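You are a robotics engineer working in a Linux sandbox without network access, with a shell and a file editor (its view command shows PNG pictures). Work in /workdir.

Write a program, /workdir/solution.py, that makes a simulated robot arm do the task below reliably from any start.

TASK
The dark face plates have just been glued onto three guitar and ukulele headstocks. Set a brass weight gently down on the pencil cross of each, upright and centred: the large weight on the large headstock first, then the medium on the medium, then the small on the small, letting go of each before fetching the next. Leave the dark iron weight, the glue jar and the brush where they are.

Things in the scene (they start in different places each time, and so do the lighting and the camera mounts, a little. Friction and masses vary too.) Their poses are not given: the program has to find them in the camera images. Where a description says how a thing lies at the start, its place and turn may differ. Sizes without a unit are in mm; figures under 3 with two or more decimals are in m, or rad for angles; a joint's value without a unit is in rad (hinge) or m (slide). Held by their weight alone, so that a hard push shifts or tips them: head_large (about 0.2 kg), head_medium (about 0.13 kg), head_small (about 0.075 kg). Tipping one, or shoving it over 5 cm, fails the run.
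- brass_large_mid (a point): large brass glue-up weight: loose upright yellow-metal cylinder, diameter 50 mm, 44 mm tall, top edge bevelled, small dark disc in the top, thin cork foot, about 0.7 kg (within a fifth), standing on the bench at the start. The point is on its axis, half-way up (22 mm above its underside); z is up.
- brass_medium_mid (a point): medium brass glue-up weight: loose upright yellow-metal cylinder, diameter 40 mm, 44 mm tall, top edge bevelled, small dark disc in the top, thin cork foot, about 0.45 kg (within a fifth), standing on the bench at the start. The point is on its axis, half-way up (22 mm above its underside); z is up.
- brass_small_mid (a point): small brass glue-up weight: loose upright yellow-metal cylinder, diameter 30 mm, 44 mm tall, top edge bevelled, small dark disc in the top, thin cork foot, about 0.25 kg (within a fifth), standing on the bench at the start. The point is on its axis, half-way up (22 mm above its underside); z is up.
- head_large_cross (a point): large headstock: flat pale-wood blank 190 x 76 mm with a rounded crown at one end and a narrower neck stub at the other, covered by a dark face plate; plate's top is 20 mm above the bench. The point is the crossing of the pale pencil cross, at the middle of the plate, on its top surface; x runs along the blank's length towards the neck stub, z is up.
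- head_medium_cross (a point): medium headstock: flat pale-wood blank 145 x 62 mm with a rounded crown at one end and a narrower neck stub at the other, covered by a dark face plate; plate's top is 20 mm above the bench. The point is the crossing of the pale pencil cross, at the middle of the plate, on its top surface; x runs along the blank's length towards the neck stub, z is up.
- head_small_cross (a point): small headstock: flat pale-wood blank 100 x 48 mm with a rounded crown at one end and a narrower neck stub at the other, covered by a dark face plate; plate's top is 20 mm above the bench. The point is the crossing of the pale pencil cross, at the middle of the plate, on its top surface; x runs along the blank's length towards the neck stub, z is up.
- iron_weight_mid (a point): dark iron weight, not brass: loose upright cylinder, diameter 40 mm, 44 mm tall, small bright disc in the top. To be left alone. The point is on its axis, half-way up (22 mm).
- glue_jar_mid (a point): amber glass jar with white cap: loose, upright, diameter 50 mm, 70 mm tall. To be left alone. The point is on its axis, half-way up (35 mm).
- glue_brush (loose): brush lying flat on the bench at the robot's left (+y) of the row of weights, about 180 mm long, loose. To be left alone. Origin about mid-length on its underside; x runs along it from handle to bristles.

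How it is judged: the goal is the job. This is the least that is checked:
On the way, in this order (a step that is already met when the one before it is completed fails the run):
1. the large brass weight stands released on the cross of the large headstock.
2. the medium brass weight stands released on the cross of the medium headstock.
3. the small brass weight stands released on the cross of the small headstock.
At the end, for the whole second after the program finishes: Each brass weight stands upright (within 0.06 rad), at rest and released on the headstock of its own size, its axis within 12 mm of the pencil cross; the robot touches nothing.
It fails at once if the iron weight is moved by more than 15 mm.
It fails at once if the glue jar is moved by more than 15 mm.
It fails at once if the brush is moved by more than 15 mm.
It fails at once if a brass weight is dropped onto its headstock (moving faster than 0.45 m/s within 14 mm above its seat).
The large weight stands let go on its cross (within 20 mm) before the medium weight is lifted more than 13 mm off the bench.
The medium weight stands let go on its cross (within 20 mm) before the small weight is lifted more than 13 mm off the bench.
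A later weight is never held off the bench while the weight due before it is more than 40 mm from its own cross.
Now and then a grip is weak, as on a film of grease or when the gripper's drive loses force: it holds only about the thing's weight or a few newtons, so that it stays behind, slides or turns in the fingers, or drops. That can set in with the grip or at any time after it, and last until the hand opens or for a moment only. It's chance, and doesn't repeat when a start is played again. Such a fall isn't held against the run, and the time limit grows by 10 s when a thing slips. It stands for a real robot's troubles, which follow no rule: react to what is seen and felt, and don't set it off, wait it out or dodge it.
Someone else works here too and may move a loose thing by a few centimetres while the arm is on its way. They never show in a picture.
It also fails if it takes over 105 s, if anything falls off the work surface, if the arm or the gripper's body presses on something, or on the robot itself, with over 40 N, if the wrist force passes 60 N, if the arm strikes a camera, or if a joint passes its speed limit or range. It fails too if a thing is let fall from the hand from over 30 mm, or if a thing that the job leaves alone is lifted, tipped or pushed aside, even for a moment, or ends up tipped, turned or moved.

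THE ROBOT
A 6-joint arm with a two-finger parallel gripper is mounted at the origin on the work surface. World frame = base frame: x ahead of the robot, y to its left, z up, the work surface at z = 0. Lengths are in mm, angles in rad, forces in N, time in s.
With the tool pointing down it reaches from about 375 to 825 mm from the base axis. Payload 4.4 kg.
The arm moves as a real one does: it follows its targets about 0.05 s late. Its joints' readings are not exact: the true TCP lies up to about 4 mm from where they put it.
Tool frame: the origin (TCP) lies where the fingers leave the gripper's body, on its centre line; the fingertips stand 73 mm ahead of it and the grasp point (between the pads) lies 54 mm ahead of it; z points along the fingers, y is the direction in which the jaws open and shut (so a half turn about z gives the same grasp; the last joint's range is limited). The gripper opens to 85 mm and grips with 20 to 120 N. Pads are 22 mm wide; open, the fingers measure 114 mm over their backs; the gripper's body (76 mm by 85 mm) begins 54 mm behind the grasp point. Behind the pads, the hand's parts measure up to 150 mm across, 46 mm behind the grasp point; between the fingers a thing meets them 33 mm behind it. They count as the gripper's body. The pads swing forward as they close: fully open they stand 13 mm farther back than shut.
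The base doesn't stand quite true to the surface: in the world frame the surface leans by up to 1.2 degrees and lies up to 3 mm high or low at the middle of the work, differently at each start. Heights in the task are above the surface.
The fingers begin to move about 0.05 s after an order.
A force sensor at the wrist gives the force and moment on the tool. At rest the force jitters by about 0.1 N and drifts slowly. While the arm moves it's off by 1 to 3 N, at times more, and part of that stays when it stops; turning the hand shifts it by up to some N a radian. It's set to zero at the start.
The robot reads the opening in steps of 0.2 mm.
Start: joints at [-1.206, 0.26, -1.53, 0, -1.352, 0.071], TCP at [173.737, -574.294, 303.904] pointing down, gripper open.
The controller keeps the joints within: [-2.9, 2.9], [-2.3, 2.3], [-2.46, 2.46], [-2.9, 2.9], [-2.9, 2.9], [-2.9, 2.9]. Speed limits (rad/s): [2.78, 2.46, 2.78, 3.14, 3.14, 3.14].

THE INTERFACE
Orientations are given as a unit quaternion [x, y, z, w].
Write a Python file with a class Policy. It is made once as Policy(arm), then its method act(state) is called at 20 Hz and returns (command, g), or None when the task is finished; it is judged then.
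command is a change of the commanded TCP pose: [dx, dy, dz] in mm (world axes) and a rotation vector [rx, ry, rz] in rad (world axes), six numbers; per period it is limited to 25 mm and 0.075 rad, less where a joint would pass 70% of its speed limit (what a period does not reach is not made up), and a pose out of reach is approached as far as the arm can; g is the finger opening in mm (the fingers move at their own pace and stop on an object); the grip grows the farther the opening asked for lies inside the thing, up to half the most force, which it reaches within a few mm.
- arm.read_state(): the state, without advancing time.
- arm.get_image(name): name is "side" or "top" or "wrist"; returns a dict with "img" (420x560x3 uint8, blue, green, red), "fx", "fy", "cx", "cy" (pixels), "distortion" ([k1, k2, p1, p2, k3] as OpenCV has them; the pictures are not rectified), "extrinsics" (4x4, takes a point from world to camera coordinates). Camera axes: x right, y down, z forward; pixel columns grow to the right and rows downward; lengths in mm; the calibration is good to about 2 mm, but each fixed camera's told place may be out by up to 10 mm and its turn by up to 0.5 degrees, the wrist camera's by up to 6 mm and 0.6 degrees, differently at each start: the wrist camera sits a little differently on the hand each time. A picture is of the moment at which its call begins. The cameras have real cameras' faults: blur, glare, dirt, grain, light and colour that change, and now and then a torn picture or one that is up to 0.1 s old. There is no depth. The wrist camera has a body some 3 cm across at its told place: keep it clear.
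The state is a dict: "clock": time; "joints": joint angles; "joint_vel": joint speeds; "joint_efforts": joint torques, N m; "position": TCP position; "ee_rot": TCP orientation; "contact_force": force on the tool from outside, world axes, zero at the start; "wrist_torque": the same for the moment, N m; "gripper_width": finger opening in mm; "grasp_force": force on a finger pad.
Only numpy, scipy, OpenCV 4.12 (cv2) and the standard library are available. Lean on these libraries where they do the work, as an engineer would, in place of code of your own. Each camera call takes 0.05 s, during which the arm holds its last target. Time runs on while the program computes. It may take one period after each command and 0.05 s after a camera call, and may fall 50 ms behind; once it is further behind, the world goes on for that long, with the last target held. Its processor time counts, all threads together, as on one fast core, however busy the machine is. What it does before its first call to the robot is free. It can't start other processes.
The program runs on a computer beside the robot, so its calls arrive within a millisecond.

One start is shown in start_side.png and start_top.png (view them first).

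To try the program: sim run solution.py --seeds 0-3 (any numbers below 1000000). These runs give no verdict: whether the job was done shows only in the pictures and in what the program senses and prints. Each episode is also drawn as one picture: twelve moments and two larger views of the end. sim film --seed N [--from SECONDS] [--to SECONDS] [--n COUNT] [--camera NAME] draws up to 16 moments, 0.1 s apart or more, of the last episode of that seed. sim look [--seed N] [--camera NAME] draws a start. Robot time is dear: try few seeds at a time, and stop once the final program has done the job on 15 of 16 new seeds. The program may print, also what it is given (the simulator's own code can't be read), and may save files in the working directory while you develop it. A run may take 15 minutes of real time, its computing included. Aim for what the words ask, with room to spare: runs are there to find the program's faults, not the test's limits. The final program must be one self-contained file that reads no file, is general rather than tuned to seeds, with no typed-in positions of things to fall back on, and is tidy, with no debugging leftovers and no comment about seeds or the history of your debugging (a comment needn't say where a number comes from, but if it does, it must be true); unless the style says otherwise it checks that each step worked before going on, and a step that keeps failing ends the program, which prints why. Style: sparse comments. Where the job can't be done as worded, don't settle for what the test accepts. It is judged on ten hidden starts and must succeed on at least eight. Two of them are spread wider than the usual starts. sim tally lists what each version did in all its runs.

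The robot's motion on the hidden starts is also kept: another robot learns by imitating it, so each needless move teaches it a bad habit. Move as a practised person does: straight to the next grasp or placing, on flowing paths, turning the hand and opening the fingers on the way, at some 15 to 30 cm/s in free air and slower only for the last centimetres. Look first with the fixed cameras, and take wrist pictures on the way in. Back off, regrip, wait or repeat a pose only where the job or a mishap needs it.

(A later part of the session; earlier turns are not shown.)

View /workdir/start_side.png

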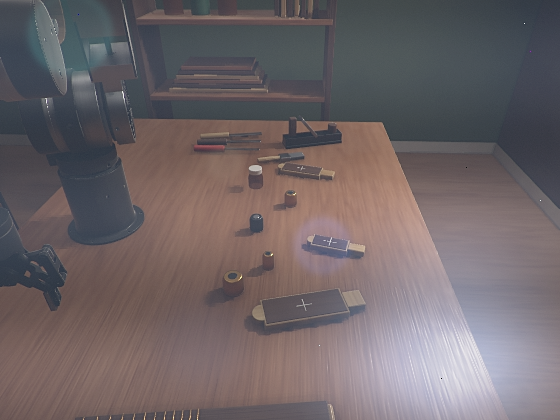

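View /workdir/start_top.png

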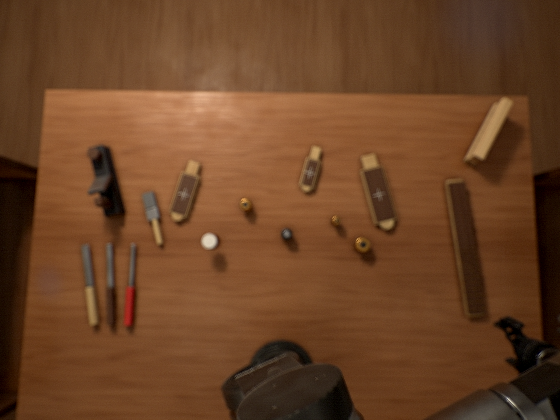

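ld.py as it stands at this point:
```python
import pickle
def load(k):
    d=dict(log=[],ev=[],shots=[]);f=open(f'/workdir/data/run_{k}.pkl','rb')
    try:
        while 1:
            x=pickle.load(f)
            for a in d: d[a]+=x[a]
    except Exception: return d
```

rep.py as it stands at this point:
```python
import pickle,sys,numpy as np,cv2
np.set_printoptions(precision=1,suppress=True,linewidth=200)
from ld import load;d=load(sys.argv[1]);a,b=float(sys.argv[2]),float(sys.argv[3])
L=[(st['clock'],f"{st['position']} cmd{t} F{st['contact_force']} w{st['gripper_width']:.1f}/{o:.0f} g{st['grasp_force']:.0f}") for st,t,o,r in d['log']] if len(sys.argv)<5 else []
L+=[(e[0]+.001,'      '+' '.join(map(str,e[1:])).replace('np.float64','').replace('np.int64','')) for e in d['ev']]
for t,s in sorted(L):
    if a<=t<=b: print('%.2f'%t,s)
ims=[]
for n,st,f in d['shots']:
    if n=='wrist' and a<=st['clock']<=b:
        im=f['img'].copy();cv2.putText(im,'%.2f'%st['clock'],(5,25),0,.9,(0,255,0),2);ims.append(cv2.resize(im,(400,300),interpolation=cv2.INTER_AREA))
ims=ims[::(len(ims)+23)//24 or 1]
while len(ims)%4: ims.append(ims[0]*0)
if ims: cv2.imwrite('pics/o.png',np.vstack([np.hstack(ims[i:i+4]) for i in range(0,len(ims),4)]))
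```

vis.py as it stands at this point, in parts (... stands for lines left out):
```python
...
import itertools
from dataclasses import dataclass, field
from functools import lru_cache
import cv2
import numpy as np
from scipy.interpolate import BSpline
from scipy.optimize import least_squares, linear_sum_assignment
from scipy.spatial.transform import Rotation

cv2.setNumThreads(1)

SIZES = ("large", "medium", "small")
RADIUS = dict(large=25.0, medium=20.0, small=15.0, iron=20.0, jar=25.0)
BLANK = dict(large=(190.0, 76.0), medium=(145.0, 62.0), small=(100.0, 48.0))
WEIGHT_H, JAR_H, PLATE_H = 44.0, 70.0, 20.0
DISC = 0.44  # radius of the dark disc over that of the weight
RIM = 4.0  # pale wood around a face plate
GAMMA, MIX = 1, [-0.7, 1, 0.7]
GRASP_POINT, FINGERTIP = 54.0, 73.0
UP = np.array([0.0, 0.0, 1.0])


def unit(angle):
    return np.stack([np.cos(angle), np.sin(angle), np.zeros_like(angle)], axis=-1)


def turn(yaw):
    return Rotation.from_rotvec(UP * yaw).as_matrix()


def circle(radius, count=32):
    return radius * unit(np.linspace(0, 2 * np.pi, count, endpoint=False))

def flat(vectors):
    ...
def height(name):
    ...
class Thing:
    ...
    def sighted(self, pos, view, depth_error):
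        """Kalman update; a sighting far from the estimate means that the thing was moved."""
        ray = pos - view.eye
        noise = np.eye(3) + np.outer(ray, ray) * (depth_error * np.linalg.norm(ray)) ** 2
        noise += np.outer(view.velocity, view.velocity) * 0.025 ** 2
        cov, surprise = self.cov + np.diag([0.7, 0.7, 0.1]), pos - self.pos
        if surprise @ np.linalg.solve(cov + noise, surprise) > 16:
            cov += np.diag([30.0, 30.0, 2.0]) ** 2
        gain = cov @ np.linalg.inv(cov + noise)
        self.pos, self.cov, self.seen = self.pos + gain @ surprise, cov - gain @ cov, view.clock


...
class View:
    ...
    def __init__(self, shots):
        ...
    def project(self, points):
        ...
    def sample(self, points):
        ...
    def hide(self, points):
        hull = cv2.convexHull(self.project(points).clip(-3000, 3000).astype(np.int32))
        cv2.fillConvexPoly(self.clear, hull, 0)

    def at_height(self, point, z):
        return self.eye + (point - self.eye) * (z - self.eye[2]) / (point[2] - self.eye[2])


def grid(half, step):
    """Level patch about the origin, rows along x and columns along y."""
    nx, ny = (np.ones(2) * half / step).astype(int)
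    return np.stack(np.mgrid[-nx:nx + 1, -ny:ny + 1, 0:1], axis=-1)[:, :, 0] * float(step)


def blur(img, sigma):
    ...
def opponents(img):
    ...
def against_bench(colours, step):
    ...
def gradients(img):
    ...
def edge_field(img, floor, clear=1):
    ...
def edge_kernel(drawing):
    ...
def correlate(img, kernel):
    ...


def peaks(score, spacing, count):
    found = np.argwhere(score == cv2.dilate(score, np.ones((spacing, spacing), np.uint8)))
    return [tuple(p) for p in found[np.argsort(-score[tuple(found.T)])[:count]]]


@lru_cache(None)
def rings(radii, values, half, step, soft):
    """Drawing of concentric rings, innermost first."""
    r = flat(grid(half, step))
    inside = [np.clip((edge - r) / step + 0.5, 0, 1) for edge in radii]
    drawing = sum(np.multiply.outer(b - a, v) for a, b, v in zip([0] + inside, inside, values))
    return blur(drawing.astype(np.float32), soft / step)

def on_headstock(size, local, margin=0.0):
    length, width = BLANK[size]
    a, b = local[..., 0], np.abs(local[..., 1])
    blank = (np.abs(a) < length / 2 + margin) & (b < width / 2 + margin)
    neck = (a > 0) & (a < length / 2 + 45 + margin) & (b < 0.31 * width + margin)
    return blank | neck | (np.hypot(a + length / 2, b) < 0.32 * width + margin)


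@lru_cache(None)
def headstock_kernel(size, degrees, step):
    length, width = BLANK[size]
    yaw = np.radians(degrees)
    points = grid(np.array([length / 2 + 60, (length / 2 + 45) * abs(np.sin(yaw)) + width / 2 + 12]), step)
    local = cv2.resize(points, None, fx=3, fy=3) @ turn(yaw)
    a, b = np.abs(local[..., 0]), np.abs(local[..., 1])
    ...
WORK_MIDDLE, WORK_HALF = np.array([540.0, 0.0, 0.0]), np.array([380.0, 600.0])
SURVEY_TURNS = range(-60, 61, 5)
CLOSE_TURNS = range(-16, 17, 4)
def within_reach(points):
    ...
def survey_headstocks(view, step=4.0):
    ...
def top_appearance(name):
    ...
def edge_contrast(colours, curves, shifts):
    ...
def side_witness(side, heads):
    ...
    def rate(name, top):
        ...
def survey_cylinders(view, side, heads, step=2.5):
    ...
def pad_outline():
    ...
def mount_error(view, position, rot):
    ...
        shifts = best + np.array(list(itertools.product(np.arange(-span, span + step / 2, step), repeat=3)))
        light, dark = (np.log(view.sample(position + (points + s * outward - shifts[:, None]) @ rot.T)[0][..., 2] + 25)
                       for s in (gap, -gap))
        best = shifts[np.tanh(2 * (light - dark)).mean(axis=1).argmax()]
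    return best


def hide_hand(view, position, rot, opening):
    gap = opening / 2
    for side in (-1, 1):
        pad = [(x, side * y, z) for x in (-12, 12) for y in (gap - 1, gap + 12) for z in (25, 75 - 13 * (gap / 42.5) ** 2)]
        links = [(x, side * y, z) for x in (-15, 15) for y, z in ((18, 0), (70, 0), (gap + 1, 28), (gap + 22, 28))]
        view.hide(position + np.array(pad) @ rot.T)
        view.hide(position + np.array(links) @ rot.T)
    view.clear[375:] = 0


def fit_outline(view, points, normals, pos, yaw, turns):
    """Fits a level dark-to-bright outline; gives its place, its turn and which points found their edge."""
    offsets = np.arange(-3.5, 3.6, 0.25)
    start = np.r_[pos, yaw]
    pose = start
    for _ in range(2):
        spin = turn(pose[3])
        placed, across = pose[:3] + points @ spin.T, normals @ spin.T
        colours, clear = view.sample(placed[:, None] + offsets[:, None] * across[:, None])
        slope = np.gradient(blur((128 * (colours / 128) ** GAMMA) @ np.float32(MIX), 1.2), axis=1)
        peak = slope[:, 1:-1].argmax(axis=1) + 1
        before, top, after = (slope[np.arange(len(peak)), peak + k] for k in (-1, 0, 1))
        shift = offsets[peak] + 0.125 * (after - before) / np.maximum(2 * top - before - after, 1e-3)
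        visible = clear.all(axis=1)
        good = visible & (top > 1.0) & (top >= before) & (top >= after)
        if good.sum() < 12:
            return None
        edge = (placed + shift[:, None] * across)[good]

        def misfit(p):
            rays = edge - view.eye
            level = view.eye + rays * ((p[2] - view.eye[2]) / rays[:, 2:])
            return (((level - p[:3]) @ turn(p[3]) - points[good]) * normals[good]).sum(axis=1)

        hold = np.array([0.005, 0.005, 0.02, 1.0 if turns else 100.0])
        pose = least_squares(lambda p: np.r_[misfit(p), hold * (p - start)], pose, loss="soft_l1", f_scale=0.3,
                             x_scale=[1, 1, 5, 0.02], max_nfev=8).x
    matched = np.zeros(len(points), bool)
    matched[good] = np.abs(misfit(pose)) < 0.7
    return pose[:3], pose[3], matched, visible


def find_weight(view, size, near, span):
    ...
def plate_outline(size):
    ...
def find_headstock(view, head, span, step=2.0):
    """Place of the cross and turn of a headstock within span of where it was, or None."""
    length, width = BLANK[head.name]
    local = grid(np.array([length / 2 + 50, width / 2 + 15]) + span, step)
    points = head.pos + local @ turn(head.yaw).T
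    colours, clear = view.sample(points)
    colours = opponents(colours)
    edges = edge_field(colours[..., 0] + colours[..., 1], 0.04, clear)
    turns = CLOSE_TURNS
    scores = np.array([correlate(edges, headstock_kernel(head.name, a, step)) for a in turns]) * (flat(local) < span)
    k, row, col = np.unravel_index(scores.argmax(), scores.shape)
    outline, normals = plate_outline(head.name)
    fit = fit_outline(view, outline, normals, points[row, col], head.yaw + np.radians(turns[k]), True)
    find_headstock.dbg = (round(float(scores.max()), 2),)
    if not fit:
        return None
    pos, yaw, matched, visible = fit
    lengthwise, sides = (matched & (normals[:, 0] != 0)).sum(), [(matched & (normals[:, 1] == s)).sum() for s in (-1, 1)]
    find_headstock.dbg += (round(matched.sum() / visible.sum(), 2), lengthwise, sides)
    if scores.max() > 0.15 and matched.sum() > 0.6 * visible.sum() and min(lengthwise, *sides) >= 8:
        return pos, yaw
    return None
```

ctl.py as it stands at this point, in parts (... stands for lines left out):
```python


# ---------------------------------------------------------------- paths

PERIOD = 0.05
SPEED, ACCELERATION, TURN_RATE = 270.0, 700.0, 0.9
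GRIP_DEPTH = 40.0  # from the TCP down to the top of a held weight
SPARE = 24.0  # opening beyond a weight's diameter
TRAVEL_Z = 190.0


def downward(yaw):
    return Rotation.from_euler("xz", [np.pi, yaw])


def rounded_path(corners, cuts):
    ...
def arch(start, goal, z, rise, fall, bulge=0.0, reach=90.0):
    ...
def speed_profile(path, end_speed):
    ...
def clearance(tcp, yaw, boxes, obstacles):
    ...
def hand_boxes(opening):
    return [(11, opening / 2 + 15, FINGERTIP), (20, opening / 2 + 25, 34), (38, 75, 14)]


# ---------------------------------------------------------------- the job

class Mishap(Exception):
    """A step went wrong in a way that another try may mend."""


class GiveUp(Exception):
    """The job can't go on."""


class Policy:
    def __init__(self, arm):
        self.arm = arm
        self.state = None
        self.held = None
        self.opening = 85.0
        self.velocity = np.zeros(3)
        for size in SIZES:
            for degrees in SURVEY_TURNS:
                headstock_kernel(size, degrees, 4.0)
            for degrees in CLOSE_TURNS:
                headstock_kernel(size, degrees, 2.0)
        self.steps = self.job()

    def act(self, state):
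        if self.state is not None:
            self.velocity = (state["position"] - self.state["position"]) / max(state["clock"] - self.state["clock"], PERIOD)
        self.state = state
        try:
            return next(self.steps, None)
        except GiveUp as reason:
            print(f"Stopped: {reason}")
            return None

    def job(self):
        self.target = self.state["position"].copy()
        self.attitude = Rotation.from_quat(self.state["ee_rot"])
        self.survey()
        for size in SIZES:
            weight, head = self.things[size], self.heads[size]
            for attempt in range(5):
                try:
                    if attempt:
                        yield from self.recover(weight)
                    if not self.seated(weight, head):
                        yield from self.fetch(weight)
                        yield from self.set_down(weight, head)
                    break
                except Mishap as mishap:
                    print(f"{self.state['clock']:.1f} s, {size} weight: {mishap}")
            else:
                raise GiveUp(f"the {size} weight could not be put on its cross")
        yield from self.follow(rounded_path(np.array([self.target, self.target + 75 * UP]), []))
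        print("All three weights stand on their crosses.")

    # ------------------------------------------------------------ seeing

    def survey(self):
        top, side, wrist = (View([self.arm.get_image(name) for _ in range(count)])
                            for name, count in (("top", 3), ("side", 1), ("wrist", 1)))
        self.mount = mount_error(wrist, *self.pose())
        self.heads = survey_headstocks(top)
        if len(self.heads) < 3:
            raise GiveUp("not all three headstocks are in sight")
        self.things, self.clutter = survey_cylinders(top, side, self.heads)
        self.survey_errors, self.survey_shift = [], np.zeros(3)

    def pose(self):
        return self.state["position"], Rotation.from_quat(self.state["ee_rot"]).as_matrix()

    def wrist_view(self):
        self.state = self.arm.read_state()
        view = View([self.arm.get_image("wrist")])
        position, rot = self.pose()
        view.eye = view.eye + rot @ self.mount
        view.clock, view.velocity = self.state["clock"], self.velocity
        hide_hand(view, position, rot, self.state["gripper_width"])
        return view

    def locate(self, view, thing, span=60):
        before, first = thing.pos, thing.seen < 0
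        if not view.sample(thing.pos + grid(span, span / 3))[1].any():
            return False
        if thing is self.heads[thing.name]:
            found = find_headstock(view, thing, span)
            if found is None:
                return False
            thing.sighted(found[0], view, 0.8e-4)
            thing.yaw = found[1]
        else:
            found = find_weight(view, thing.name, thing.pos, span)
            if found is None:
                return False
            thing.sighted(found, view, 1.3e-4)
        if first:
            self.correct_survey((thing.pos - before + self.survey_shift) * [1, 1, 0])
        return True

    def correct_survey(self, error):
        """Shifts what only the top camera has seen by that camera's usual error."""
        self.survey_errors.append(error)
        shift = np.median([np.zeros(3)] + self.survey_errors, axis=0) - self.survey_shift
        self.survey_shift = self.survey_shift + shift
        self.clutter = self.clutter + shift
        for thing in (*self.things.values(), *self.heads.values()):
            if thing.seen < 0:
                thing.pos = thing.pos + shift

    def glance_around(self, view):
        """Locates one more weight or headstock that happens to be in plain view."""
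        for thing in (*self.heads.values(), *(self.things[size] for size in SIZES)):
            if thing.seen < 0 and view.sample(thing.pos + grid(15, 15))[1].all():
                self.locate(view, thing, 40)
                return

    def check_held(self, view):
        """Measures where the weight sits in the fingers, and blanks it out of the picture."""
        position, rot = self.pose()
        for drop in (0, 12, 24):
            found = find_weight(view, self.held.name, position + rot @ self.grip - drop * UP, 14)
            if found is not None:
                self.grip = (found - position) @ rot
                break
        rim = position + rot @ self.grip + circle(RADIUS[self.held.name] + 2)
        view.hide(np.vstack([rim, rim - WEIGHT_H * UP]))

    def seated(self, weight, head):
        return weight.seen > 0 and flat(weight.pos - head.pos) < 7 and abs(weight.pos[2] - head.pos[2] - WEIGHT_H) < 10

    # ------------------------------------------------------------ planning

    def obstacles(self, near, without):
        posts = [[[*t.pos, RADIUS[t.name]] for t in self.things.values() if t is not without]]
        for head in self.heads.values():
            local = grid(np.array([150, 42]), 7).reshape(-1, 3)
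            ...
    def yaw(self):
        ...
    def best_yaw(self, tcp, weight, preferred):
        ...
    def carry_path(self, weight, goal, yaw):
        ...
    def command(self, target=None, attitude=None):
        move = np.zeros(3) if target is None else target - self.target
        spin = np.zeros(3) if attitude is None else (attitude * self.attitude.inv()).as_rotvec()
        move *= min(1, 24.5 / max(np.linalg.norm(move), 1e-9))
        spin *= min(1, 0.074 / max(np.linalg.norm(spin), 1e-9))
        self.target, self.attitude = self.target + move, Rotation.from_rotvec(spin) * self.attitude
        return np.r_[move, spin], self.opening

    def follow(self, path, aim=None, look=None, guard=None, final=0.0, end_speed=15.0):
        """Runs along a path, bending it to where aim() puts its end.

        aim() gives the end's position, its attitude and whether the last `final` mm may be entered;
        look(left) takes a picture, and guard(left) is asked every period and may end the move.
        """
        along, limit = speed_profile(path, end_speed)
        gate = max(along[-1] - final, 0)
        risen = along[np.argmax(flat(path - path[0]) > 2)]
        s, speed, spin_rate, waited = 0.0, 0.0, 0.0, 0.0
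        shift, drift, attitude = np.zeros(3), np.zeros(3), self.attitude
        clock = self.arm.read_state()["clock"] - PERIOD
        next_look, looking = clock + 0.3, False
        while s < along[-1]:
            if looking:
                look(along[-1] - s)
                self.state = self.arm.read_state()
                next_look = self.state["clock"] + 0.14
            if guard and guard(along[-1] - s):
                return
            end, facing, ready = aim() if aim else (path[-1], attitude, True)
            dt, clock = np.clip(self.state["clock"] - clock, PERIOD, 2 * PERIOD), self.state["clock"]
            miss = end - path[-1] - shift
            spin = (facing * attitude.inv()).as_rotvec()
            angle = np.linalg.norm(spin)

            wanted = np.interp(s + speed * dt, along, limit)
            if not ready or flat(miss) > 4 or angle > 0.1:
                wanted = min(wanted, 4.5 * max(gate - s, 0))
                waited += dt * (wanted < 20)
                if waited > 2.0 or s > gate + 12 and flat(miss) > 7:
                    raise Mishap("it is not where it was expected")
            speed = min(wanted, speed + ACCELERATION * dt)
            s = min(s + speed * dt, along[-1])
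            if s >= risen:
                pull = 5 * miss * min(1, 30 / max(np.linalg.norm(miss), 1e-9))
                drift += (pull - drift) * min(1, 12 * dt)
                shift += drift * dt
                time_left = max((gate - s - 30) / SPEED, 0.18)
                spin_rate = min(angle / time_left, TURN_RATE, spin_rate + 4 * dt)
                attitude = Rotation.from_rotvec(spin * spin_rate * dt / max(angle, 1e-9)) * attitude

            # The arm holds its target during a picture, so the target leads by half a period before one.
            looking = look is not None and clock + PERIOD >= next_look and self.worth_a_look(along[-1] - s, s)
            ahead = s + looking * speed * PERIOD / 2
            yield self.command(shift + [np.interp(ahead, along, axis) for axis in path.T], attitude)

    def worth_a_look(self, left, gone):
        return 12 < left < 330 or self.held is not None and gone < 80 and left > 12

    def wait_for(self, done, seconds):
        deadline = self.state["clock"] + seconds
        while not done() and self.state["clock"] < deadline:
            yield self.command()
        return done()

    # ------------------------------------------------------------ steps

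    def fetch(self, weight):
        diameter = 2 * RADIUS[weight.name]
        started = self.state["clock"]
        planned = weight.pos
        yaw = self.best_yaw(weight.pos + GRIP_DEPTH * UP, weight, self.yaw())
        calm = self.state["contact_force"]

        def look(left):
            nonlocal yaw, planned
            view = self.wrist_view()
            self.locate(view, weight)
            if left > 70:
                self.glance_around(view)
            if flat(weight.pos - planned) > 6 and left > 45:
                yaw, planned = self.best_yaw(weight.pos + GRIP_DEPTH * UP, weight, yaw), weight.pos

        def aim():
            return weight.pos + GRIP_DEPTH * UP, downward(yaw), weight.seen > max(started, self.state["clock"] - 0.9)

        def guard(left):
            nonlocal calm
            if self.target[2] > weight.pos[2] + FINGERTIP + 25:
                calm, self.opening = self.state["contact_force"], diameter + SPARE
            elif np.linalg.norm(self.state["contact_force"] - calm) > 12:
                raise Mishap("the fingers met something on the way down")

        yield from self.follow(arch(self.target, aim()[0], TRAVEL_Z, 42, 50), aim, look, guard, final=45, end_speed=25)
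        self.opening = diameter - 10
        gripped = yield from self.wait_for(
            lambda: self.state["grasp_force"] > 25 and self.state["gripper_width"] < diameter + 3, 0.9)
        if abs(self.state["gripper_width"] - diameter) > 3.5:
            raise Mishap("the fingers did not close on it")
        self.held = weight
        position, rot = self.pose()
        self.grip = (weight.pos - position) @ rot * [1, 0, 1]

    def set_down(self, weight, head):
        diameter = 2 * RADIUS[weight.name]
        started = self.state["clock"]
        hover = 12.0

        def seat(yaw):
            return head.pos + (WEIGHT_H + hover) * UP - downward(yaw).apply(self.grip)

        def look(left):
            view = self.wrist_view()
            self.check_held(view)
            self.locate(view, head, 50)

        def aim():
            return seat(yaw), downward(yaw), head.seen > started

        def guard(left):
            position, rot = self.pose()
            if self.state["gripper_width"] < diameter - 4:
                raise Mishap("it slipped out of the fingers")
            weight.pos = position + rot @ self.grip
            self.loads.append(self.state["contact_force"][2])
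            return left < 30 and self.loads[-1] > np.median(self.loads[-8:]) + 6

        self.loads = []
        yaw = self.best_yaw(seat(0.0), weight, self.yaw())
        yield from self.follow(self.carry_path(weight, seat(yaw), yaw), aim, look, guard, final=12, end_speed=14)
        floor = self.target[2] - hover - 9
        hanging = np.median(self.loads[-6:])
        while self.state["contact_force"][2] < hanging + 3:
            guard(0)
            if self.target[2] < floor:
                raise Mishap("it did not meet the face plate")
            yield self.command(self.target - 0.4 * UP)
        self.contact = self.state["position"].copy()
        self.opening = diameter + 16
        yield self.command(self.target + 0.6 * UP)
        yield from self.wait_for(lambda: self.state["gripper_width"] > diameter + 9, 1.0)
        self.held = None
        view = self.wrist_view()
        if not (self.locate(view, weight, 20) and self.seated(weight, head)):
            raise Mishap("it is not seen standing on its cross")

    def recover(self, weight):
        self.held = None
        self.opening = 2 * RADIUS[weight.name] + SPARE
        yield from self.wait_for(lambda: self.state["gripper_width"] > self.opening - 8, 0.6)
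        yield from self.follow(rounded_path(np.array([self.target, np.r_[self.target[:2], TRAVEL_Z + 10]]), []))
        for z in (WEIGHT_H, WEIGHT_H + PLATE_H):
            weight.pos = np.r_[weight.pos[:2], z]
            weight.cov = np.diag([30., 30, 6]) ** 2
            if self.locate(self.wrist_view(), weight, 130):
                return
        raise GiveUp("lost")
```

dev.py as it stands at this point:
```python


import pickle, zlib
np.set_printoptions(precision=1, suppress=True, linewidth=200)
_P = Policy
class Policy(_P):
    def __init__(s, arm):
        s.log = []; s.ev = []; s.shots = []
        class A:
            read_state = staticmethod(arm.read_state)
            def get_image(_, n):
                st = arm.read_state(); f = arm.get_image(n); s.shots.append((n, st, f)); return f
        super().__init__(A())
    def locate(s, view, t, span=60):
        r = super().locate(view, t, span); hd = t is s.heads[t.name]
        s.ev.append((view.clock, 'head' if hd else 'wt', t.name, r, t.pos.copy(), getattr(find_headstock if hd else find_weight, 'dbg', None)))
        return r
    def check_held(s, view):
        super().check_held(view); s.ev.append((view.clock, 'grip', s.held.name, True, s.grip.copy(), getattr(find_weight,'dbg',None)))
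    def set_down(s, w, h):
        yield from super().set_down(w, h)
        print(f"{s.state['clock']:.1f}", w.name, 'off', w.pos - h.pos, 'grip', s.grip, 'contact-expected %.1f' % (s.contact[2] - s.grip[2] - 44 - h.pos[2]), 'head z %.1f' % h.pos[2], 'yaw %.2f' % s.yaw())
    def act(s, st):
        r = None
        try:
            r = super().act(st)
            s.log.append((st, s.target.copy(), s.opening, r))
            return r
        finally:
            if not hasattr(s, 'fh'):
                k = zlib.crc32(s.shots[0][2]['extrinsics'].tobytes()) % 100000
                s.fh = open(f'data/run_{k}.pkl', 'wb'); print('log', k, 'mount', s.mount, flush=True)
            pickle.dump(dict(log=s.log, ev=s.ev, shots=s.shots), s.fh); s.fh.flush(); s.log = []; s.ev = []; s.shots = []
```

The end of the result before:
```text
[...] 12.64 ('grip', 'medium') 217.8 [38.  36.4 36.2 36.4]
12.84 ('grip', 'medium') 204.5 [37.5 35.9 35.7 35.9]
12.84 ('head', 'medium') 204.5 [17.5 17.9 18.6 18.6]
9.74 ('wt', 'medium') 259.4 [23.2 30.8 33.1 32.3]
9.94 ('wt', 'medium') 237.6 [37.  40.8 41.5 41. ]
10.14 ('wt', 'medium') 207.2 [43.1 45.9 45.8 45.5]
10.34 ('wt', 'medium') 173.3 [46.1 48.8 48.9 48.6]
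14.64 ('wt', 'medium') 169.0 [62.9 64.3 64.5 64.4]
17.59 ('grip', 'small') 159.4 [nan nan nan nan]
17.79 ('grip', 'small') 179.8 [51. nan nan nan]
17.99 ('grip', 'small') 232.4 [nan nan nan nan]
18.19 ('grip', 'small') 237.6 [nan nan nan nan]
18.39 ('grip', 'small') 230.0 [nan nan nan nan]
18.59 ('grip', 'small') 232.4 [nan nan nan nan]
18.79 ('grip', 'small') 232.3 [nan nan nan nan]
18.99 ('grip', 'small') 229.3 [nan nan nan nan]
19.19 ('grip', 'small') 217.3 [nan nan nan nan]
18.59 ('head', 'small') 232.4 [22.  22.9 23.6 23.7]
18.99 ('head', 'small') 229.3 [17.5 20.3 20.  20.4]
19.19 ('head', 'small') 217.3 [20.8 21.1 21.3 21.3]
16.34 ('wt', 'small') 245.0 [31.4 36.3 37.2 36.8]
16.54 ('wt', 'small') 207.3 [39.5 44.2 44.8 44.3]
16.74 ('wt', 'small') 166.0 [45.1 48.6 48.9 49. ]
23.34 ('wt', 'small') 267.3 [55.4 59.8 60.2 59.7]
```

```bash
cd /workdir; python3 - <<'E'
from vis import *
from ld import load
np.set_printoptions(precision=1,suppress=True,linewidth=200)
d=load(61847);W=[x for x in d['shots'] if x[0]=='wrist'];ims=[]
for n,st,f in W:
    R=Rotation.from_quat(st['ee_rot']).as_matrix();v=View([f]);print((v.eye-st['position'])@R,end=' ')
    if any(abs(st['clock']-t)<.02 for t in (11.24,11.44,11.64,11.84,17.59,18.39,19.19,22.0,22.05,22.1)):
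        v.eye=v.eye+R@[3,-1.5,1];hide_hand(v,st['position'],R,st['gripper_width']);ims.append(cv2.resize((v.img*(.7+.3*v.clear[...,None]))[180:,220:500],None,fx=1.5,fy=1.5))
cv2.imwrite('pics/o.png',np.vstack([np.hstack(ims[:4]),np.hstack(ims[4:8])]).astype('u1'))
E
python3 rep.py 61847 16.7 18 | head -40; python3 - <<'E'
E
```

```text
[ 66.8 -24.2 -69.8] [ 66.8 -24.2 -69.8] [ 66.8 -24.2 -69.8] [ 66.8 -24.1 -69.8] [ 66.8 -24.1 -69.8] [ 66.8 -24.1 -69.8] [ 66.8 -24.1 -69.8] [ 66.3 -24.4 -76.9] [ 66.8 -24.1 -69.8] [ 66.8 -24.2 -69.8] [ 50.9 -47.2 -67. ] [ 66.8 -24.1 -69.8] [ 47.5 -27.9 -68.9] [ 66.8 -24.1 -69.8] [ 66.8 -24.1 -69.8] [ 66.8 -24.1 -69.8] [ 66.8 -24.2 -69.8] [ 66.8 -24.2 -69.8] [ 66.8 -24.1 -69.8] [ 66.8 -24.1 -69.8] [ 66.8 -24.1 -69.8] [ 66.8 -24.1 -69.8] [ 66.8 -24.1 -69.8] [ 66.8 -24.2 -69.8] [ 70.3 -24.8 -64.2] [ 66.8 -24.1 -69.8] [ 52.7 -21.9 -66. ] [ 66.8 -24.1 -69.8] [ 66.8 -24.2 -69.8] [ 66.8 -24.2 -69.8] [ 66.8 -24.1 -69.8] [ 66.8 -24.1 -69.8] [ 66.8 -24.1 -69.8] [ 66.8 -24.2 -69.8] [ 66.8 -24.2 -69.8] [ 66.8 -24.2 -69.8] [ 66.8 -24.2 -69.8] [ 66.8 -24.2 -69.8] [ 66.8 -24.2 -69.8] [ 66.8 -24.1 -69.8] [ 66.8 -24.1 -69.8] [ 66.8 -24.2 -69.8] [ 66.8 -24.1 -69.8] [ 64.6 -22.6 -54.9] [ 66.8 -24.1 -69.8] [ 66.8 -24.2 -69.8] [ 66.8 -24.1 -69.8] [ 66.8 -24.1 -69.8] [ 66.8 -24.2 -69.8] [ 66.8 -24.1 -69.8] [ 66.3 -22.9 -74.4] [ 66.8 -24.1 -69.8] [ 66.8 -24.1 -69.8] 16.74 [ 347.3 -247.9   97.3] cmd[ 347.2 -247.7   89.6] F[-0.8  0.1 -0.3] w53.9/54 g0
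16.74       wt small True [ 347.8 -247.9   41.8] (0.76, (1.0))
16.84 [ 345.8 -247.3   89. ] cmd[ 347.4 -247.8   87.3] F[-0.9  0.3 -0.8] w53.9/54 g0
16.89 [ 346.  -247.5   88. ] cmd[ 347.5 -247.8   85.5] F[-0.6 -0.2 -0.2] w53.9/54 g0
16.94 [ 347.4 -248.3   87.9] cmd[ 347.6 -247.8   84. ] F[-0.8 -0.6 -0.3] w53.9/54 g0
16.99 [ 348.5 -248.9   87.8] cmd[ 347.7 -247.9   82.7] F[-0.6 -0.5  0.2] w53.9/54 g0
17.04 [ 349.3 -249.3   87.5] cmd[ 347.7 -247.9   81.7] F[-0.9 -0.6  0.7] w53.9/54 g0
17.09 [ 349.7 -249.5   86.7] cmd[ 347.7 -247.9   81.7] F[-0.6 -0.4  0.6] w53.9/20 g0
17.14 [ 349.6 -249.5   85.5] cmd[ 347.7 -247.9   81.7] F[-0.4  0.2  0.3] w53.9/20 g0
17.19 [ 349.  -249.2   84.4] cmd[ 347.7 -247.9   81.7] F[-0.7 -0.4 -0.2] w48.2/20 g0
17.24 [ 348.6 -248.9   83.5] cmd[ 347.7 -247.9   81.7] F[-0.7 -0.3 -0.1] w40.8/20 g0
17.29 [ 348.3 -248.7   82.9] cmd[ 347.7 -247.9   81.7] F[-0.9 -0.4  0.2] w33.3/20 g0
17.34 [ 348.3 -248.8   82.8] cmd[ 347.7 -247.9   83.4] F[-4.9  0.4 44.9] w28.3/20 g58
17.39 [ 348.3 -248.8   82.9] cmd[ 347.7 -247.9   86.9] F[-4.4  0.5 45.3] w28.3/20 g58
17.44 [ 348.3 -248.8   82.9] cmd[ 347.7 -247.9   92.2] F[-5.4  0.  26.8] w28.3/20 g57
17.49 [ 347.7 -248.4   83.9] cmd[ 347.7 -247.9   99.2] F[ 0.7 -0.7 -3.4] w28.3/20 g59
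17.54 [ 345.7 -247.3   86.5] cmd[ 347.8 -247.8  112.3] F[-0.3  0.4 -4.5] w28.3/20 g59
17.59 [ 343.1 -245.8   91.5] cmd[ 349.1 -246.6  124.6] F[-0.3  0.2 -4.9] w28.3/20 g59
17.59       grip small True [ 1.9  0.3 36.4] (0.51, (0.725))
17.59       head small False [621.8 -69.1  20. ] (0.49, (0.57), (21), [(23), (19)])
17.69 [ 342.5 -245.4  107.3] cmd[ 352.2 -245.3  131.4] F[-0.  -0.8 -3.8] w28.3/20 g59
17.74 [ 342.3 -244.8  116.5] cmd[ 360.9 -242.3  140.6] F[-3.4 -0.3 -3. ] w28.3/20 g59
17.79 [ 345.1 -244.1  126.5] cmd[ 378.3 -236.4  155.1] F[-2.9 -1.7 -2.7] w28.3/20 g59
17.79       grip small True [-0.5  2.1 51. ] (0.5, (0.725))
17.79       head small False [621.8 -69.1  20. ] (0.49, (0.57), (21), [(23), (19)])
17.89 [ 360.3 -242.5  144.4] cmd[ 391.3 -232.2  159.9] F[-0.7 -1.5 -3.5] w28.3/20 g59
17.94 [ 370.  -238.   153.5] cmd[ 410.8 -225.9  162.2] F[-4.9  1.4 -1.6] w28.3/20 g59
17.99 [ 386.6 -233.7  162.9] cmd[ 430.4 -219.6  163.6] F[-4.4  0.4 -2.3] w28.3/20 g59
17.99       grip small True [-0.5  2.1 51. ] (0.0, np.False_)
17.99       head small False [621.8 -69.1  20. ] (0.49, (0.57), (21), [(23), (19)])
```

View /workdir/pics/o.png

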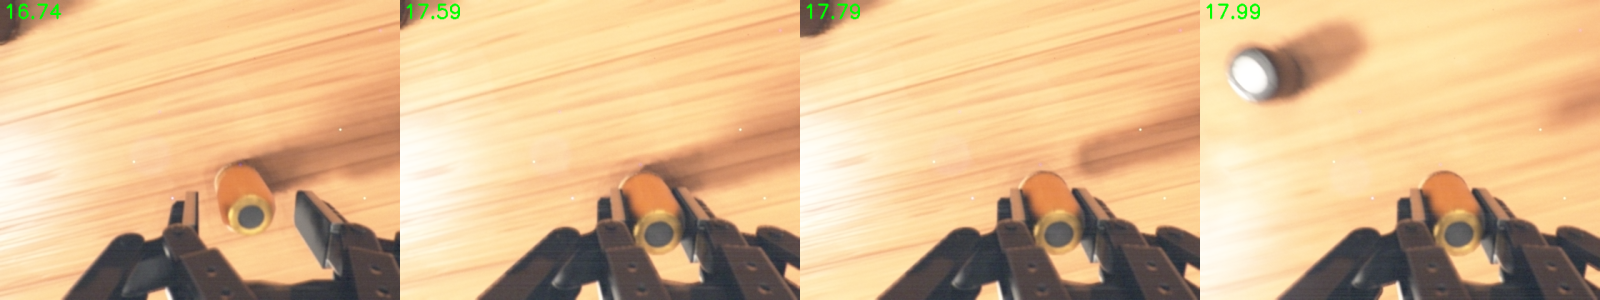

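```bash
cd /workdir; python3 - <<'E'
s=open('vis.py').read()
s=s.replace("GAMMA, MIX = 1, [-0.7, 1, 0.7]\n","").replace("DISC = 0.44  # radius of the dark disc over that of the weight","DISC = dict(large=11.25, medium=9.0, small=6.85)  # radius of the dark disc in a weight's top")
s=s.replace("WEIGHT_H, JAR_H, PLATE_H = 44.0, 70.0, 20.0","WEIGHT_H, JAR_H, PLATE_H = 45.0, 70.0, 20.0  # a weight's height includes its disc")
s=s.replace("GRASP_POINT, FINGERTIP = 54.0, 73.0","FINGERTIP = 73.0")
a=s.index("def fit_outline"); b=s.index("@lru_cache(None)\ndef plate_outline")
s=s[:a]+'''def fit_outline(view, points, normals, pos, angle, axis, freedom):
    """Fits a flat dark-to-bright outline that may turn about axis.

    Gives its place and turn, and which of the points found their edge and which are in view.
    """
    offsets = np.arange(-3.5, 3.6, 0.25)
    pose = start = np.r_[pos, angle]
    hold = np.array([0.005, 0.005, 0.02, 1 / freedom])
    for _ in range(2):
        spin = turn(pose[3], axis)
        placed, across = pose[:3] + points @ spin.T, normals @ spin.T
        colours, clear = view.sample(placed[:, None] + offsets[:, None] * across[:, None])
        light = (colours / 128) ** 2.2 @ np.float32([-0.3, 1, 0.3])
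        slope = np.gradient(blur(light, 1.2), axis=1) / (np.abs(light).mean() + 0.02)
        peak = slope[:, 1:-1].argmax(axis=1) + 1
        before, top, after = (slope[np.arange(len(peak)), peak + k] for k in (-1, 0, 1))
        shift = offsets[peak] + 0.125 * (after - before) / np.maximum(2 * top - before - after, 1e-6)
        visible = clear.all(axis=1)
        good = visible & (top > 0.012) & (top >= before) & (top >= after)
        if good.sum() < 12:
            return None
        rays = (placed + shift[:, None] * across)[good] - view.eye

        def misfit(p):
            spin = turn(p[3], axis)
            eye, local = (view.eye - p[:3]) @ spin, rays @ spin
            return ((eye - local * eye[2] / local[:, 2:] - points[good]) * normals[good]).sum(axis=1)

        pose = least_squares(lambda p: np.r_[misfit(p), hold * (p - start)], pose, loss="soft_l1", f_scale=0.3,
                             x_scale=[1, 1, 5, 0.02], max_nfev=8).x
    matched = np.zeros(len(points), bool)
    matched[good] = np.abs(misfit(pose)) < 0.6 + view.speed / 400
    return pose[:3], pose[3], matched, visible


def find_weight(view, size, near, span, hinge=None):
    """Middle of a weight's top within span of near and its lean about hinge (if given), or None."""
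    r, disc = RADIUS[size], DISC[size]
    step = 1.0 if span < 90 else 1.5
    points = near + grid(span + r + 6, step)
    colours, clear = view.sample(points)
    colours = opponents(blur(colours, 1.0))
    ring = edge_field(colours[..., 0] - 1.5 * colours[..., 2], 0.03, clear)
    rim = edge_field(colours[..., 1] + 0.3 * colours[..., 0], 0.03, clear)
    score = (correlate(ring, edge_kernel(rings((disc,), (-1,), r, step, 1.0)))
             + correlate(rim, edge_kernel(rings((r - 3,), (1,), r + 6, step, 1.5)))) / 2
    score *= flat(points - near) < span
    find_weight.dbg = []
    for spot in peaks(score, 21, 2):
        if score[spot] < 0.4:
            break
        axis, freedom = (UP, 0.01) if hinge is None else (hinge, 2.0)
        fit = fit_outline(view, circle(disc, 40), circle(1, 40), points[spot], 0.0, axis, freedom)
        find_weight.dbg += [round(float(score[spot]), 2), fit and (fit[2].mean(), round(fit[0][2] - near[2], 1), round(fit[1], 2))]
        if fit and fit[2].mean() > 0.7 and abs(fit[0][2] - near[2]) < 0.11 * (view.eye[2] - near[2]):
            return fit[:2]
    return None


'''+s[b:]
s=s.replace('''def turn(yaw):
    return Rotation.from_rotvec(UP * yaw).as_matrix()''','''def turn(angle, axis=UP):
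    return cv2.Rodrigues(axis * angle)[0]''')
s=s.replace("np.radians(turns[k]), True)","np.radians(turns[k]), UP, 1.0)").replace("    turns = CLOSE_TURNS\n","").replace("for a in turns]) * (flat(local) < span)","for a in CLOSE_TURNS])\n    scores *= flat(local) < span").replace("turns[k]","CLOSE_TURNS[k]")
s=s.replace('''min(lengthwise, *sides) >= 8:
        return pos, yaw''','''min(lengthwise, max(sides)) >= 8:
        return pos, yaw, min(sides) >= 8''').replace('''"""Place of the cross and turn of a headstock within span of where it was, or None."""''','''"""Cross and turn of a headstock within span of where it was and whether its width showed, or None."""''')
s=s.replace('''(depth_error * np.linalg.norm(ray)) ** 2
        noise += np.outer(view.velocity, view.velocity) * 0.025 ** 2''','''depth_error ** 2''').replace("noise = np.eye(3) + np.outer","noise = np.eye(3) * (0.8 + view.speed / 150) ** 2 + np.outer")
s=s.replace('''def hide_hand(view, position, rot, opening):
    gap = opening / 2''','''def hide_hand(view):
    position, rot, gap = view.tcp, view.tool, view.opening / 2''')
s=s.replace('''def grid(half''','''class WristView(View):
    """A wrist picture with the hand's pose at the moment it shows."""

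    def __init__(self, shot, told, mount_error, state, speed):
        super().__init__([shot])
        tool = np.linalg.inv(told @ shot["extrinsics"])
        self.tcp, self.tool = tool[:3, 3], tool[:3, :3]
        self.eye = self.eye + self.tool @ mount_error
        self.clock, self.opening, self.speed = state["clock"], state["gripper_width"], speed


def grid(half''')
open('vis.py','w').write(s)

s=open('ctl.py').read()
s=s.replace("GRIP_DEPTH = 40.0","GRIP_DEPTH = 38.0").replace("< 400:","< 430:").replace("*= 400 /","*= 430 /")
a=s.index("    def job(self):"); b=s.index("    def correct_survey")
s=s[:a]+'''    def job(self):
        self.target = self.state["position"].copy()
        self.attitude = Rotation.from_quat(self.state["ee_rot"])
        self.survey()
        for size in SIZES:
            weight, head = self.things[size], self.heads[size]
            for attempt in range(6):
                try:
                    if self.held:
                        yield from self.look_for_headstock(head)
                    elif attempt:
                        yield from self.look_for_weight(weight)
                        if self.seated(weight, head):
                            break
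                    if not self.held:
                        yield from self.fetch(weight)
                    yield from self.place(weight, head)
                    break
                except Mishap as mishap:
                    print(f"{self.state['clock']:.1f} s, {size} weight: {mishap}")
            else:
                raise GiveUp(f"the {size} weight could not be put on its cross")
        yield from self.go(self.target + 70 * UP)
        print("All three weights stand on their crosses.")

    # ------------------------------------------------------------ seeing

    def survey(self):
        top, side = View([self.arm.get_image("top") for _ in range(3)]), View([self.arm.get_image("side")])
        shots = [self.arm.get_image("wrist") for _ in range(2)]
        tool = np.eye(4)
        tool[:3, 3], tool[:3, :3] = self.pose()
        self.told_mount = np.linalg.inv(shots[0]["extrinsics"] @ tool)
        self.mount_error = mount_error(View(shots), *self.pose())
        self.heads = survey_headstocks(top)
        if len(self.heads) < 3:
            raise GiveUp("not all three headstocks are in sight")
        self.things, self.clutter = survey_cylinders(top, side, self.heads)
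        self.survey_errors, self.survey_shift = [], np.zeros(3)

    def pose(self):
        return self.state["position"], Rotation.from_quat(self.state["ee_rot"]).as_matrix()

    def wrist_view(self):
        return WristView(self.arm.get_image("wrist"), self.told_mount, self.mount_error, self.state, self.speed)

    def locate(self, view, thing, span=60):
        before, first = thing.pos, thing.seen < 0
        if not view.sample(thing.pos + grid(span, span / 3))[1].any():
            return False
        if thing is self.heads[thing.name]:
            hide_hand(view)
            found = find_headstock(view, thing, span)
            if not found:
                return False
            pos, thing.yaw, whole_width = found
            thing.sighted(pos, view, 0.006 + view.speed * 6e-5 if whole_width else 0.1)
        else:
            found = find_weight(view, thing.name, thing.pos, span)
            if not found:
                return False
            thing.sighted(found[0], view, 0.006 + view.speed * 2.5e-4)
        if first:
            self.correct_survey((thing.pos - before + self.survey_shift) * [1, 1, 0])
        return True

'''+s[b:]
a=s.index("    def check_held"); b=s.index("    # ------------------------------------------------------------ planning")
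s=s[:a]+'''    def check_held(self, view):
        """Measures where the weight sits in the fingers and how it leans, and blanks it out of the picture."""
        for drop in (0, 10, 20, 30):
            found = find_weight(view, self.held.name, view.tcp + view.tool @ self.grip - drop * UP, 15, view.tool[:, 1])
            if found:
                self.grip = (found[0] - view.tcp) @ view.tool
                self.lean = found[1] - np.arcsin(view.tool[2, 0])
                break
        hide_weight(view, self.held.name, view.tcp + view.tool @ self.grip)

    def seated(self, weight, head):
        return flat(weight.pos - head.pos) < 6 and abs(weight.pos[2] - head.pos[2] - WEIGHT_H) < 10

'''+s[b:]
s=s.replace("self.velocity = np.zeros(3)","self.speed = 0.0").replace('''self.velocity = (state["position"] - self.state["position"]) / max(state["clock"] - self.state["clock"], PERIOD)''','''moved = np.linalg.norm(state["position"] - self.state["position"])
            self.speed = moved / max(state["clock"] - self.state["clock"], PERIOD)''')
s=s.replace("final=0.0, end_speed=15.0):","final=0.0, end_speed=15.0, look_within=np.inf):").replace("self.worth_a_look(along[-1] - s, s)","8 < along[-1] - s < look_within")
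a=s.index("    def worth_a_look"); b=s.index("    def wait_for")
s=s[:a]+'''    def go(self, position, attitude=None):
        facing = self.attitude if attitude is None else attitude
        yield from self.follow(rounded_path(np.array([self.target, position]), []), lambda: (position, facing, True),
                               end_speed=40)

'''+s[b:]
a=s.index("    def fetch")
s=s[:a]+'''    def fetch(self, weight):
        planned = weight.pos
        yaw = self.best_yaw(weight.pos + GRIP_DEPTH * UP, weight, self.yaw())
        calm = self.state["contact_force"]

        def look(left):
            nonlocal yaw, planned
            view = self.wrist_view()
            self.locate(view, weight)
            if left > 70:
                self.glance_around(view)
            if flat(weight.pos - planned) > 6 and left > 45:
                yaw, planned = self.best_yaw(weight.pos + GRIP_DEPTH * UP, weight, yaw), weight.pos

        def aim():
            return weight.pos + GRIP_DEPTH * UP, downward(yaw), weight.seen > self.state["clock"] - 0.9

        def guard(left):
            nonlocal calm
            if self.target[2] > weight.pos[2] + FINGERTIP + 45:
                self.opening = 2 * RADIUS[weight.name] + SPARE
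            if left > 55:
                calm = self.state["contact_force"]
            elif np.linalg.norm(self.state["contact_force"] - calm) > 12:
                raise Mishap("the fingers met something on the way down")

        nearby = flat(weight.pos - self.target) < 25
        z = max(self.target[2], weight.pos[2] + FINGERTIP + 12) if nearby else TRAVEL_Z
        yield from self.follow(arch(self.target, aim()[0], z, 42, 50), aim, look, guard, 42, 35, look_within=260)
        yield from self.close_on(weight)
        position, rot = self.pose()
        self.grip, self.lean = (weight.pos - position) @ rot * [1, 0, 1], 0.0

    def close_on(self, weight):
        """Grips only lightly: the pads swing forward as they squeeze, and would press the weight on the bench."""
        diameter = 2 * RADIUS[weight.name]
        self.opening = diameter - 1.3
        yield from self.wait_for(lambda: self.state["gripper_width"] < diameter + 1, 0.8)
        if not (yield from self.wait_for(lambda: self.state["grasp_force"] > 5, 0.15)):
            self.opening = diameter - 2.5
            yield from self.wait_for(lambda: self.state["grasp_force"] > 5, 0.25)
        if self.state["grasp_force"] < 5 or abs(self.state["gripper_width"] - diameter) > 3:
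            raise Mishap("the fingers did not get a grip")
        self.held, self.light_grip = weight, self.opening

    def check_grip(self):
        weight = self.held
        if self.state["gripper_width"] < 2 * RADIUS[weight.name] - 4:
            self.held = None
            raise Mishap("it slipped out of the fingers")
        position, rot = self.pose()
        weight.pos = position + rot @ self.grip

    def place(self, weight, head):
        origin, first_grip, start_z = weight.pos, self.grip, self.state["position"][2]
        loads = []
        sliding = False

        def facing():
            return downward(yaw) * Rotation.from_rotvec([0, -self.lean * (abs(self.lean) > 0.05), 0])

        def aim():
            end = head.pos + (WEIGHT_H + HOVER) * UP - facing().apply(self.grip)
            return end, facing(), head.seen > self.state["clock"] - 2.5

        def look(left):
            nonlocal sliding
            view = self.wrist_view()
            self.check_held(view)
            sliding = self.grip[2] - first_grip[2] > 7 and flat(self.target - origin) < 15
            if not sliding:
                self.locate(view, head, 50)

        def guard(left):
            self.check_grip()
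            loads.append(self.state["contact_force"][2])
            if left < 9:
                self.opening = self.light_grip
            elif self.state["position"][2] > start_z + 0.7 or len(loads) > 5:
                self.opening = 2 * RADIUS[weight.name] - 6
            return sliding or left < 30 and loads[-1] > np.median(loads[-8:]) + 6

        yaw = self.yaw()
        yaw = self.best_yaw(aim()[0], weight, yaw)
        yield from self.follow(self.carry_path(weight, aim()[0], yaw), aim, look, guard, 12, CREEP)
        if sliding:
            yield from self.put_back(weight, origin)
            raise Mishap("it slid in the fingers as they rose")
        yield from self.touch_down(weight, head.pos[2], np.median(loads[-8:]))
        view = self.wrist_view()
        found = self.locate(view, weight, 20)
        hide_weight(view, weight.name, weight.pos)
        self.locate(view, head, 50)
        if not (found and self.seated(weight, head)):
            raise Mishap("it is not seen standing on its cross")

    def touch_down(self, weight, surface, hanging):
        """Lowers the weight in a light grip until the surface carries it, and lets go."""
        self.opening = self.light_grip
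        while self.state["contact_force"][2] < hanging + 3:
            self.check_grip()
            if weight.pos[2] - WEIGHT_H < surface - 10:
                raise Mishap("it met nothing to stand on")
            yield self.command(self.target - CREEP * PERIOD * UP)
        self.contact = self.state["position"].copy()
        self.held = None
        self.opening = 2 * RADIUS[weight.name] + SPARE
        yield self.command(np.r_[self.target[:2], self.state["position"][2]])
        yield from self.wait_for(lambda: self.state["gripper_width"] > self.opening - 14, 1.0)

    def put_back(self, weight, origin):
        yield from self.wait_for(lambda: self.speed < 25, 0.5)
        self.check_held(self.wrist_view())
        self.check_grip()
        if weight.pos[2] < origin[2] + 3:
            self.held = None
            return
        yield from self.go(self.target + origin + HOVER * UP - weight.pos)
        yield from self.touch_down(weight, origin[2] - WEIGHT_H, self.state["contact_force"][2])

    def look_for_headstock(self, head):
        """Backs off, weight in hand, to where the whole plate shows."""
        yield from self.go(np.r_[self.target[:2], TRAVEL_Z])
        yield from self.go(np.r_[head.pos[:2], TRAVEL_Z + 30] - 30 * unit(self.yaw()))
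        yield from self.wait_for(lambda: self.speed < 25, 0.5)
        view = self.wrist_view()
        self.check_held(view)
        if not self.locate(view, head, 90):
            raise Mishap("its headstock is not to be seen")

    def look_for_weight(self, weight):
        self.opening = 2 * RADIUS[weight.name] + SPARE
        yield from self.wait_for(lambda: self.state["gripper_width"] > self.opening - 8, 0.6)
        yield from self.go(np.r_[self.target[:2], TRAVEL_Z + 10])
        for z in (WEIGHT_H, WEIGHT_H + PLATE_H):
            weight.pos = np.r_[weight.pos[:2], z]
            weight.cov = np.diag([30., 30, 6]) ** 2
            if self.locate(self.wrist_view(), weight, 130):
                return
        raise GiveUp("lost")
'''
s=s.replace("TRAVEL_Z = 190.0","TRAVEL_Z = 190.0\nHOVER, CREEP = 3.0, 14.0  # height above the plate from which a weight is crept down, and how fast")
open('ctl.py','w').write(s)
s=open('vis.py').read()
s=s.replace('''def fit_outline''','''def hide_weight(view, size, top):
    rim = top + circle(RADIUS[size] + 2)
    view.hide(np.vstack([rim, rim - WEIGHT_H * UP]))


def fit_outline''')
open('vis.py','w').write(s)
s=open('dev.py').read().replace("set_down","place").replace("s.mount","s.mount_error").replace("- 44 -","- WEIGHT_H -").replace("s.grip.copy()","np.r_[s.grip, np.degrees(s.lean)]").replace("'yaw %.2f' % s.yaw()","'yaw %.2f lean %.2f' % (s.yaw(), s.lean)")
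open('dev.py','w').write(s)
E
cat vis.py ctl.py dev.py > try.py; sim run try.py --seeds 0-3
```

```text
seed 0: ran (17.37 s, 0.47 s of it while the program computed)
  peaks (forces smoothed over 0.04 s; joint_speed as a share of its limit): {'wrist_N': 24.16, 'joint_speed': 0.53}
  printed:
    log 61847 mount [ 3.  -1.5  1. ]
    8.2 s, large weight: it met nothing to stand on
    11.7 s, large weight: it met nothing to stand on
    13.0 s, large weight: its headstock is not to be seen
    14.0 s, large weight: its headstock is not to be seen
    15.0 s, large weight: its headstock is not to be seen
    16.0 s, large weight: its headstock is not to be seen
    Stopped: the large weight could not be put on its cross
seed 1: stopped at 5.82 s: the force at the wrist passed 60 N (5.82 s, 0.47 s of it while the program computed)
  peaks (forces smoothed over 0.04 s; joint_speed as a share of its limit): {'wrist_N': 61.27, 'joint_speed': 0.23}
  printed:
    log 42951 mount [1.8 4.2 0.8]
seed 2: ran (21.01 s, 0.46 s of it while the program computed)
  peaks (forces smoothed over 0.04 s; joint_speed as a share of its limit): {'wrist_N': 44.25, 'joint_speed': 0.35}; upsets: ['brass_large was moved 19 mm at 2.0 s']
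  printed:
    log 62858 mount [ 4.2 -0.8 -1.5]
    7.5 large off [ 0.7 -0.1 43.6] grip [-0.1  0.1 40.8] contact-expected -2.3 head z 26.2 yaw -0.11 lean -0.02
    13.1 medium off [ 1.1  0.2 44.2] grip [-1.   0.3 40.9] contact-expected -2.2 head z 16.6 yaw -0.11 lean -0.03
    19.0 small off [ 1.5 -0.2 41.6] grip [-2.2  0.8 41.2] contact-expected -5.8 head z 20.4 yaw -0.11 lean -0.04
    All three weights stand on their crosses.
seed 3: ran (21.18 s, 0.43 s of it while the program computed)
  peaks (forces smoothed over 0.04 s; joint_speed as a share of its limit): {'wrist_N': 41.53, 'joint_speed': 0.41}; upsets: ['brass_large was moved 25 mm at 2.2 s']
  printed:
    log 1261 mount [-0.8  0.2  2. ]
    7.4 large off [ 0.6 -0.1 41.6] grip [-0.4  0.7 40.4] contact-expected -4.1 head z 23.8 yaw -0.34 lean -0.01
    13.0 medium off [ 0.5 -0.7 41.3] grip [-1.7  1.1 43.4] contact-expected -4.8 head z 20.5 yaw -0.34 lean -0.02
    19.2 small off [-0.3 -0.  38. ] grip [-1.9  1.1 43.3] contact-expected -7.5 head z 24.4 yaw -0.05 lean -0.01
    All three weights stand on their crosses.
seed 0 drawn, picture: /workdir/pics/film_45_0.png
seed 1 drawn, picture: /workdir/pics/film_45_1.png
seed 2 drawn, picture: /workdir/pics/film_45_2.png
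seed 3 drawn, picture: /workdir/pics/film_45_3.png
4 run
```

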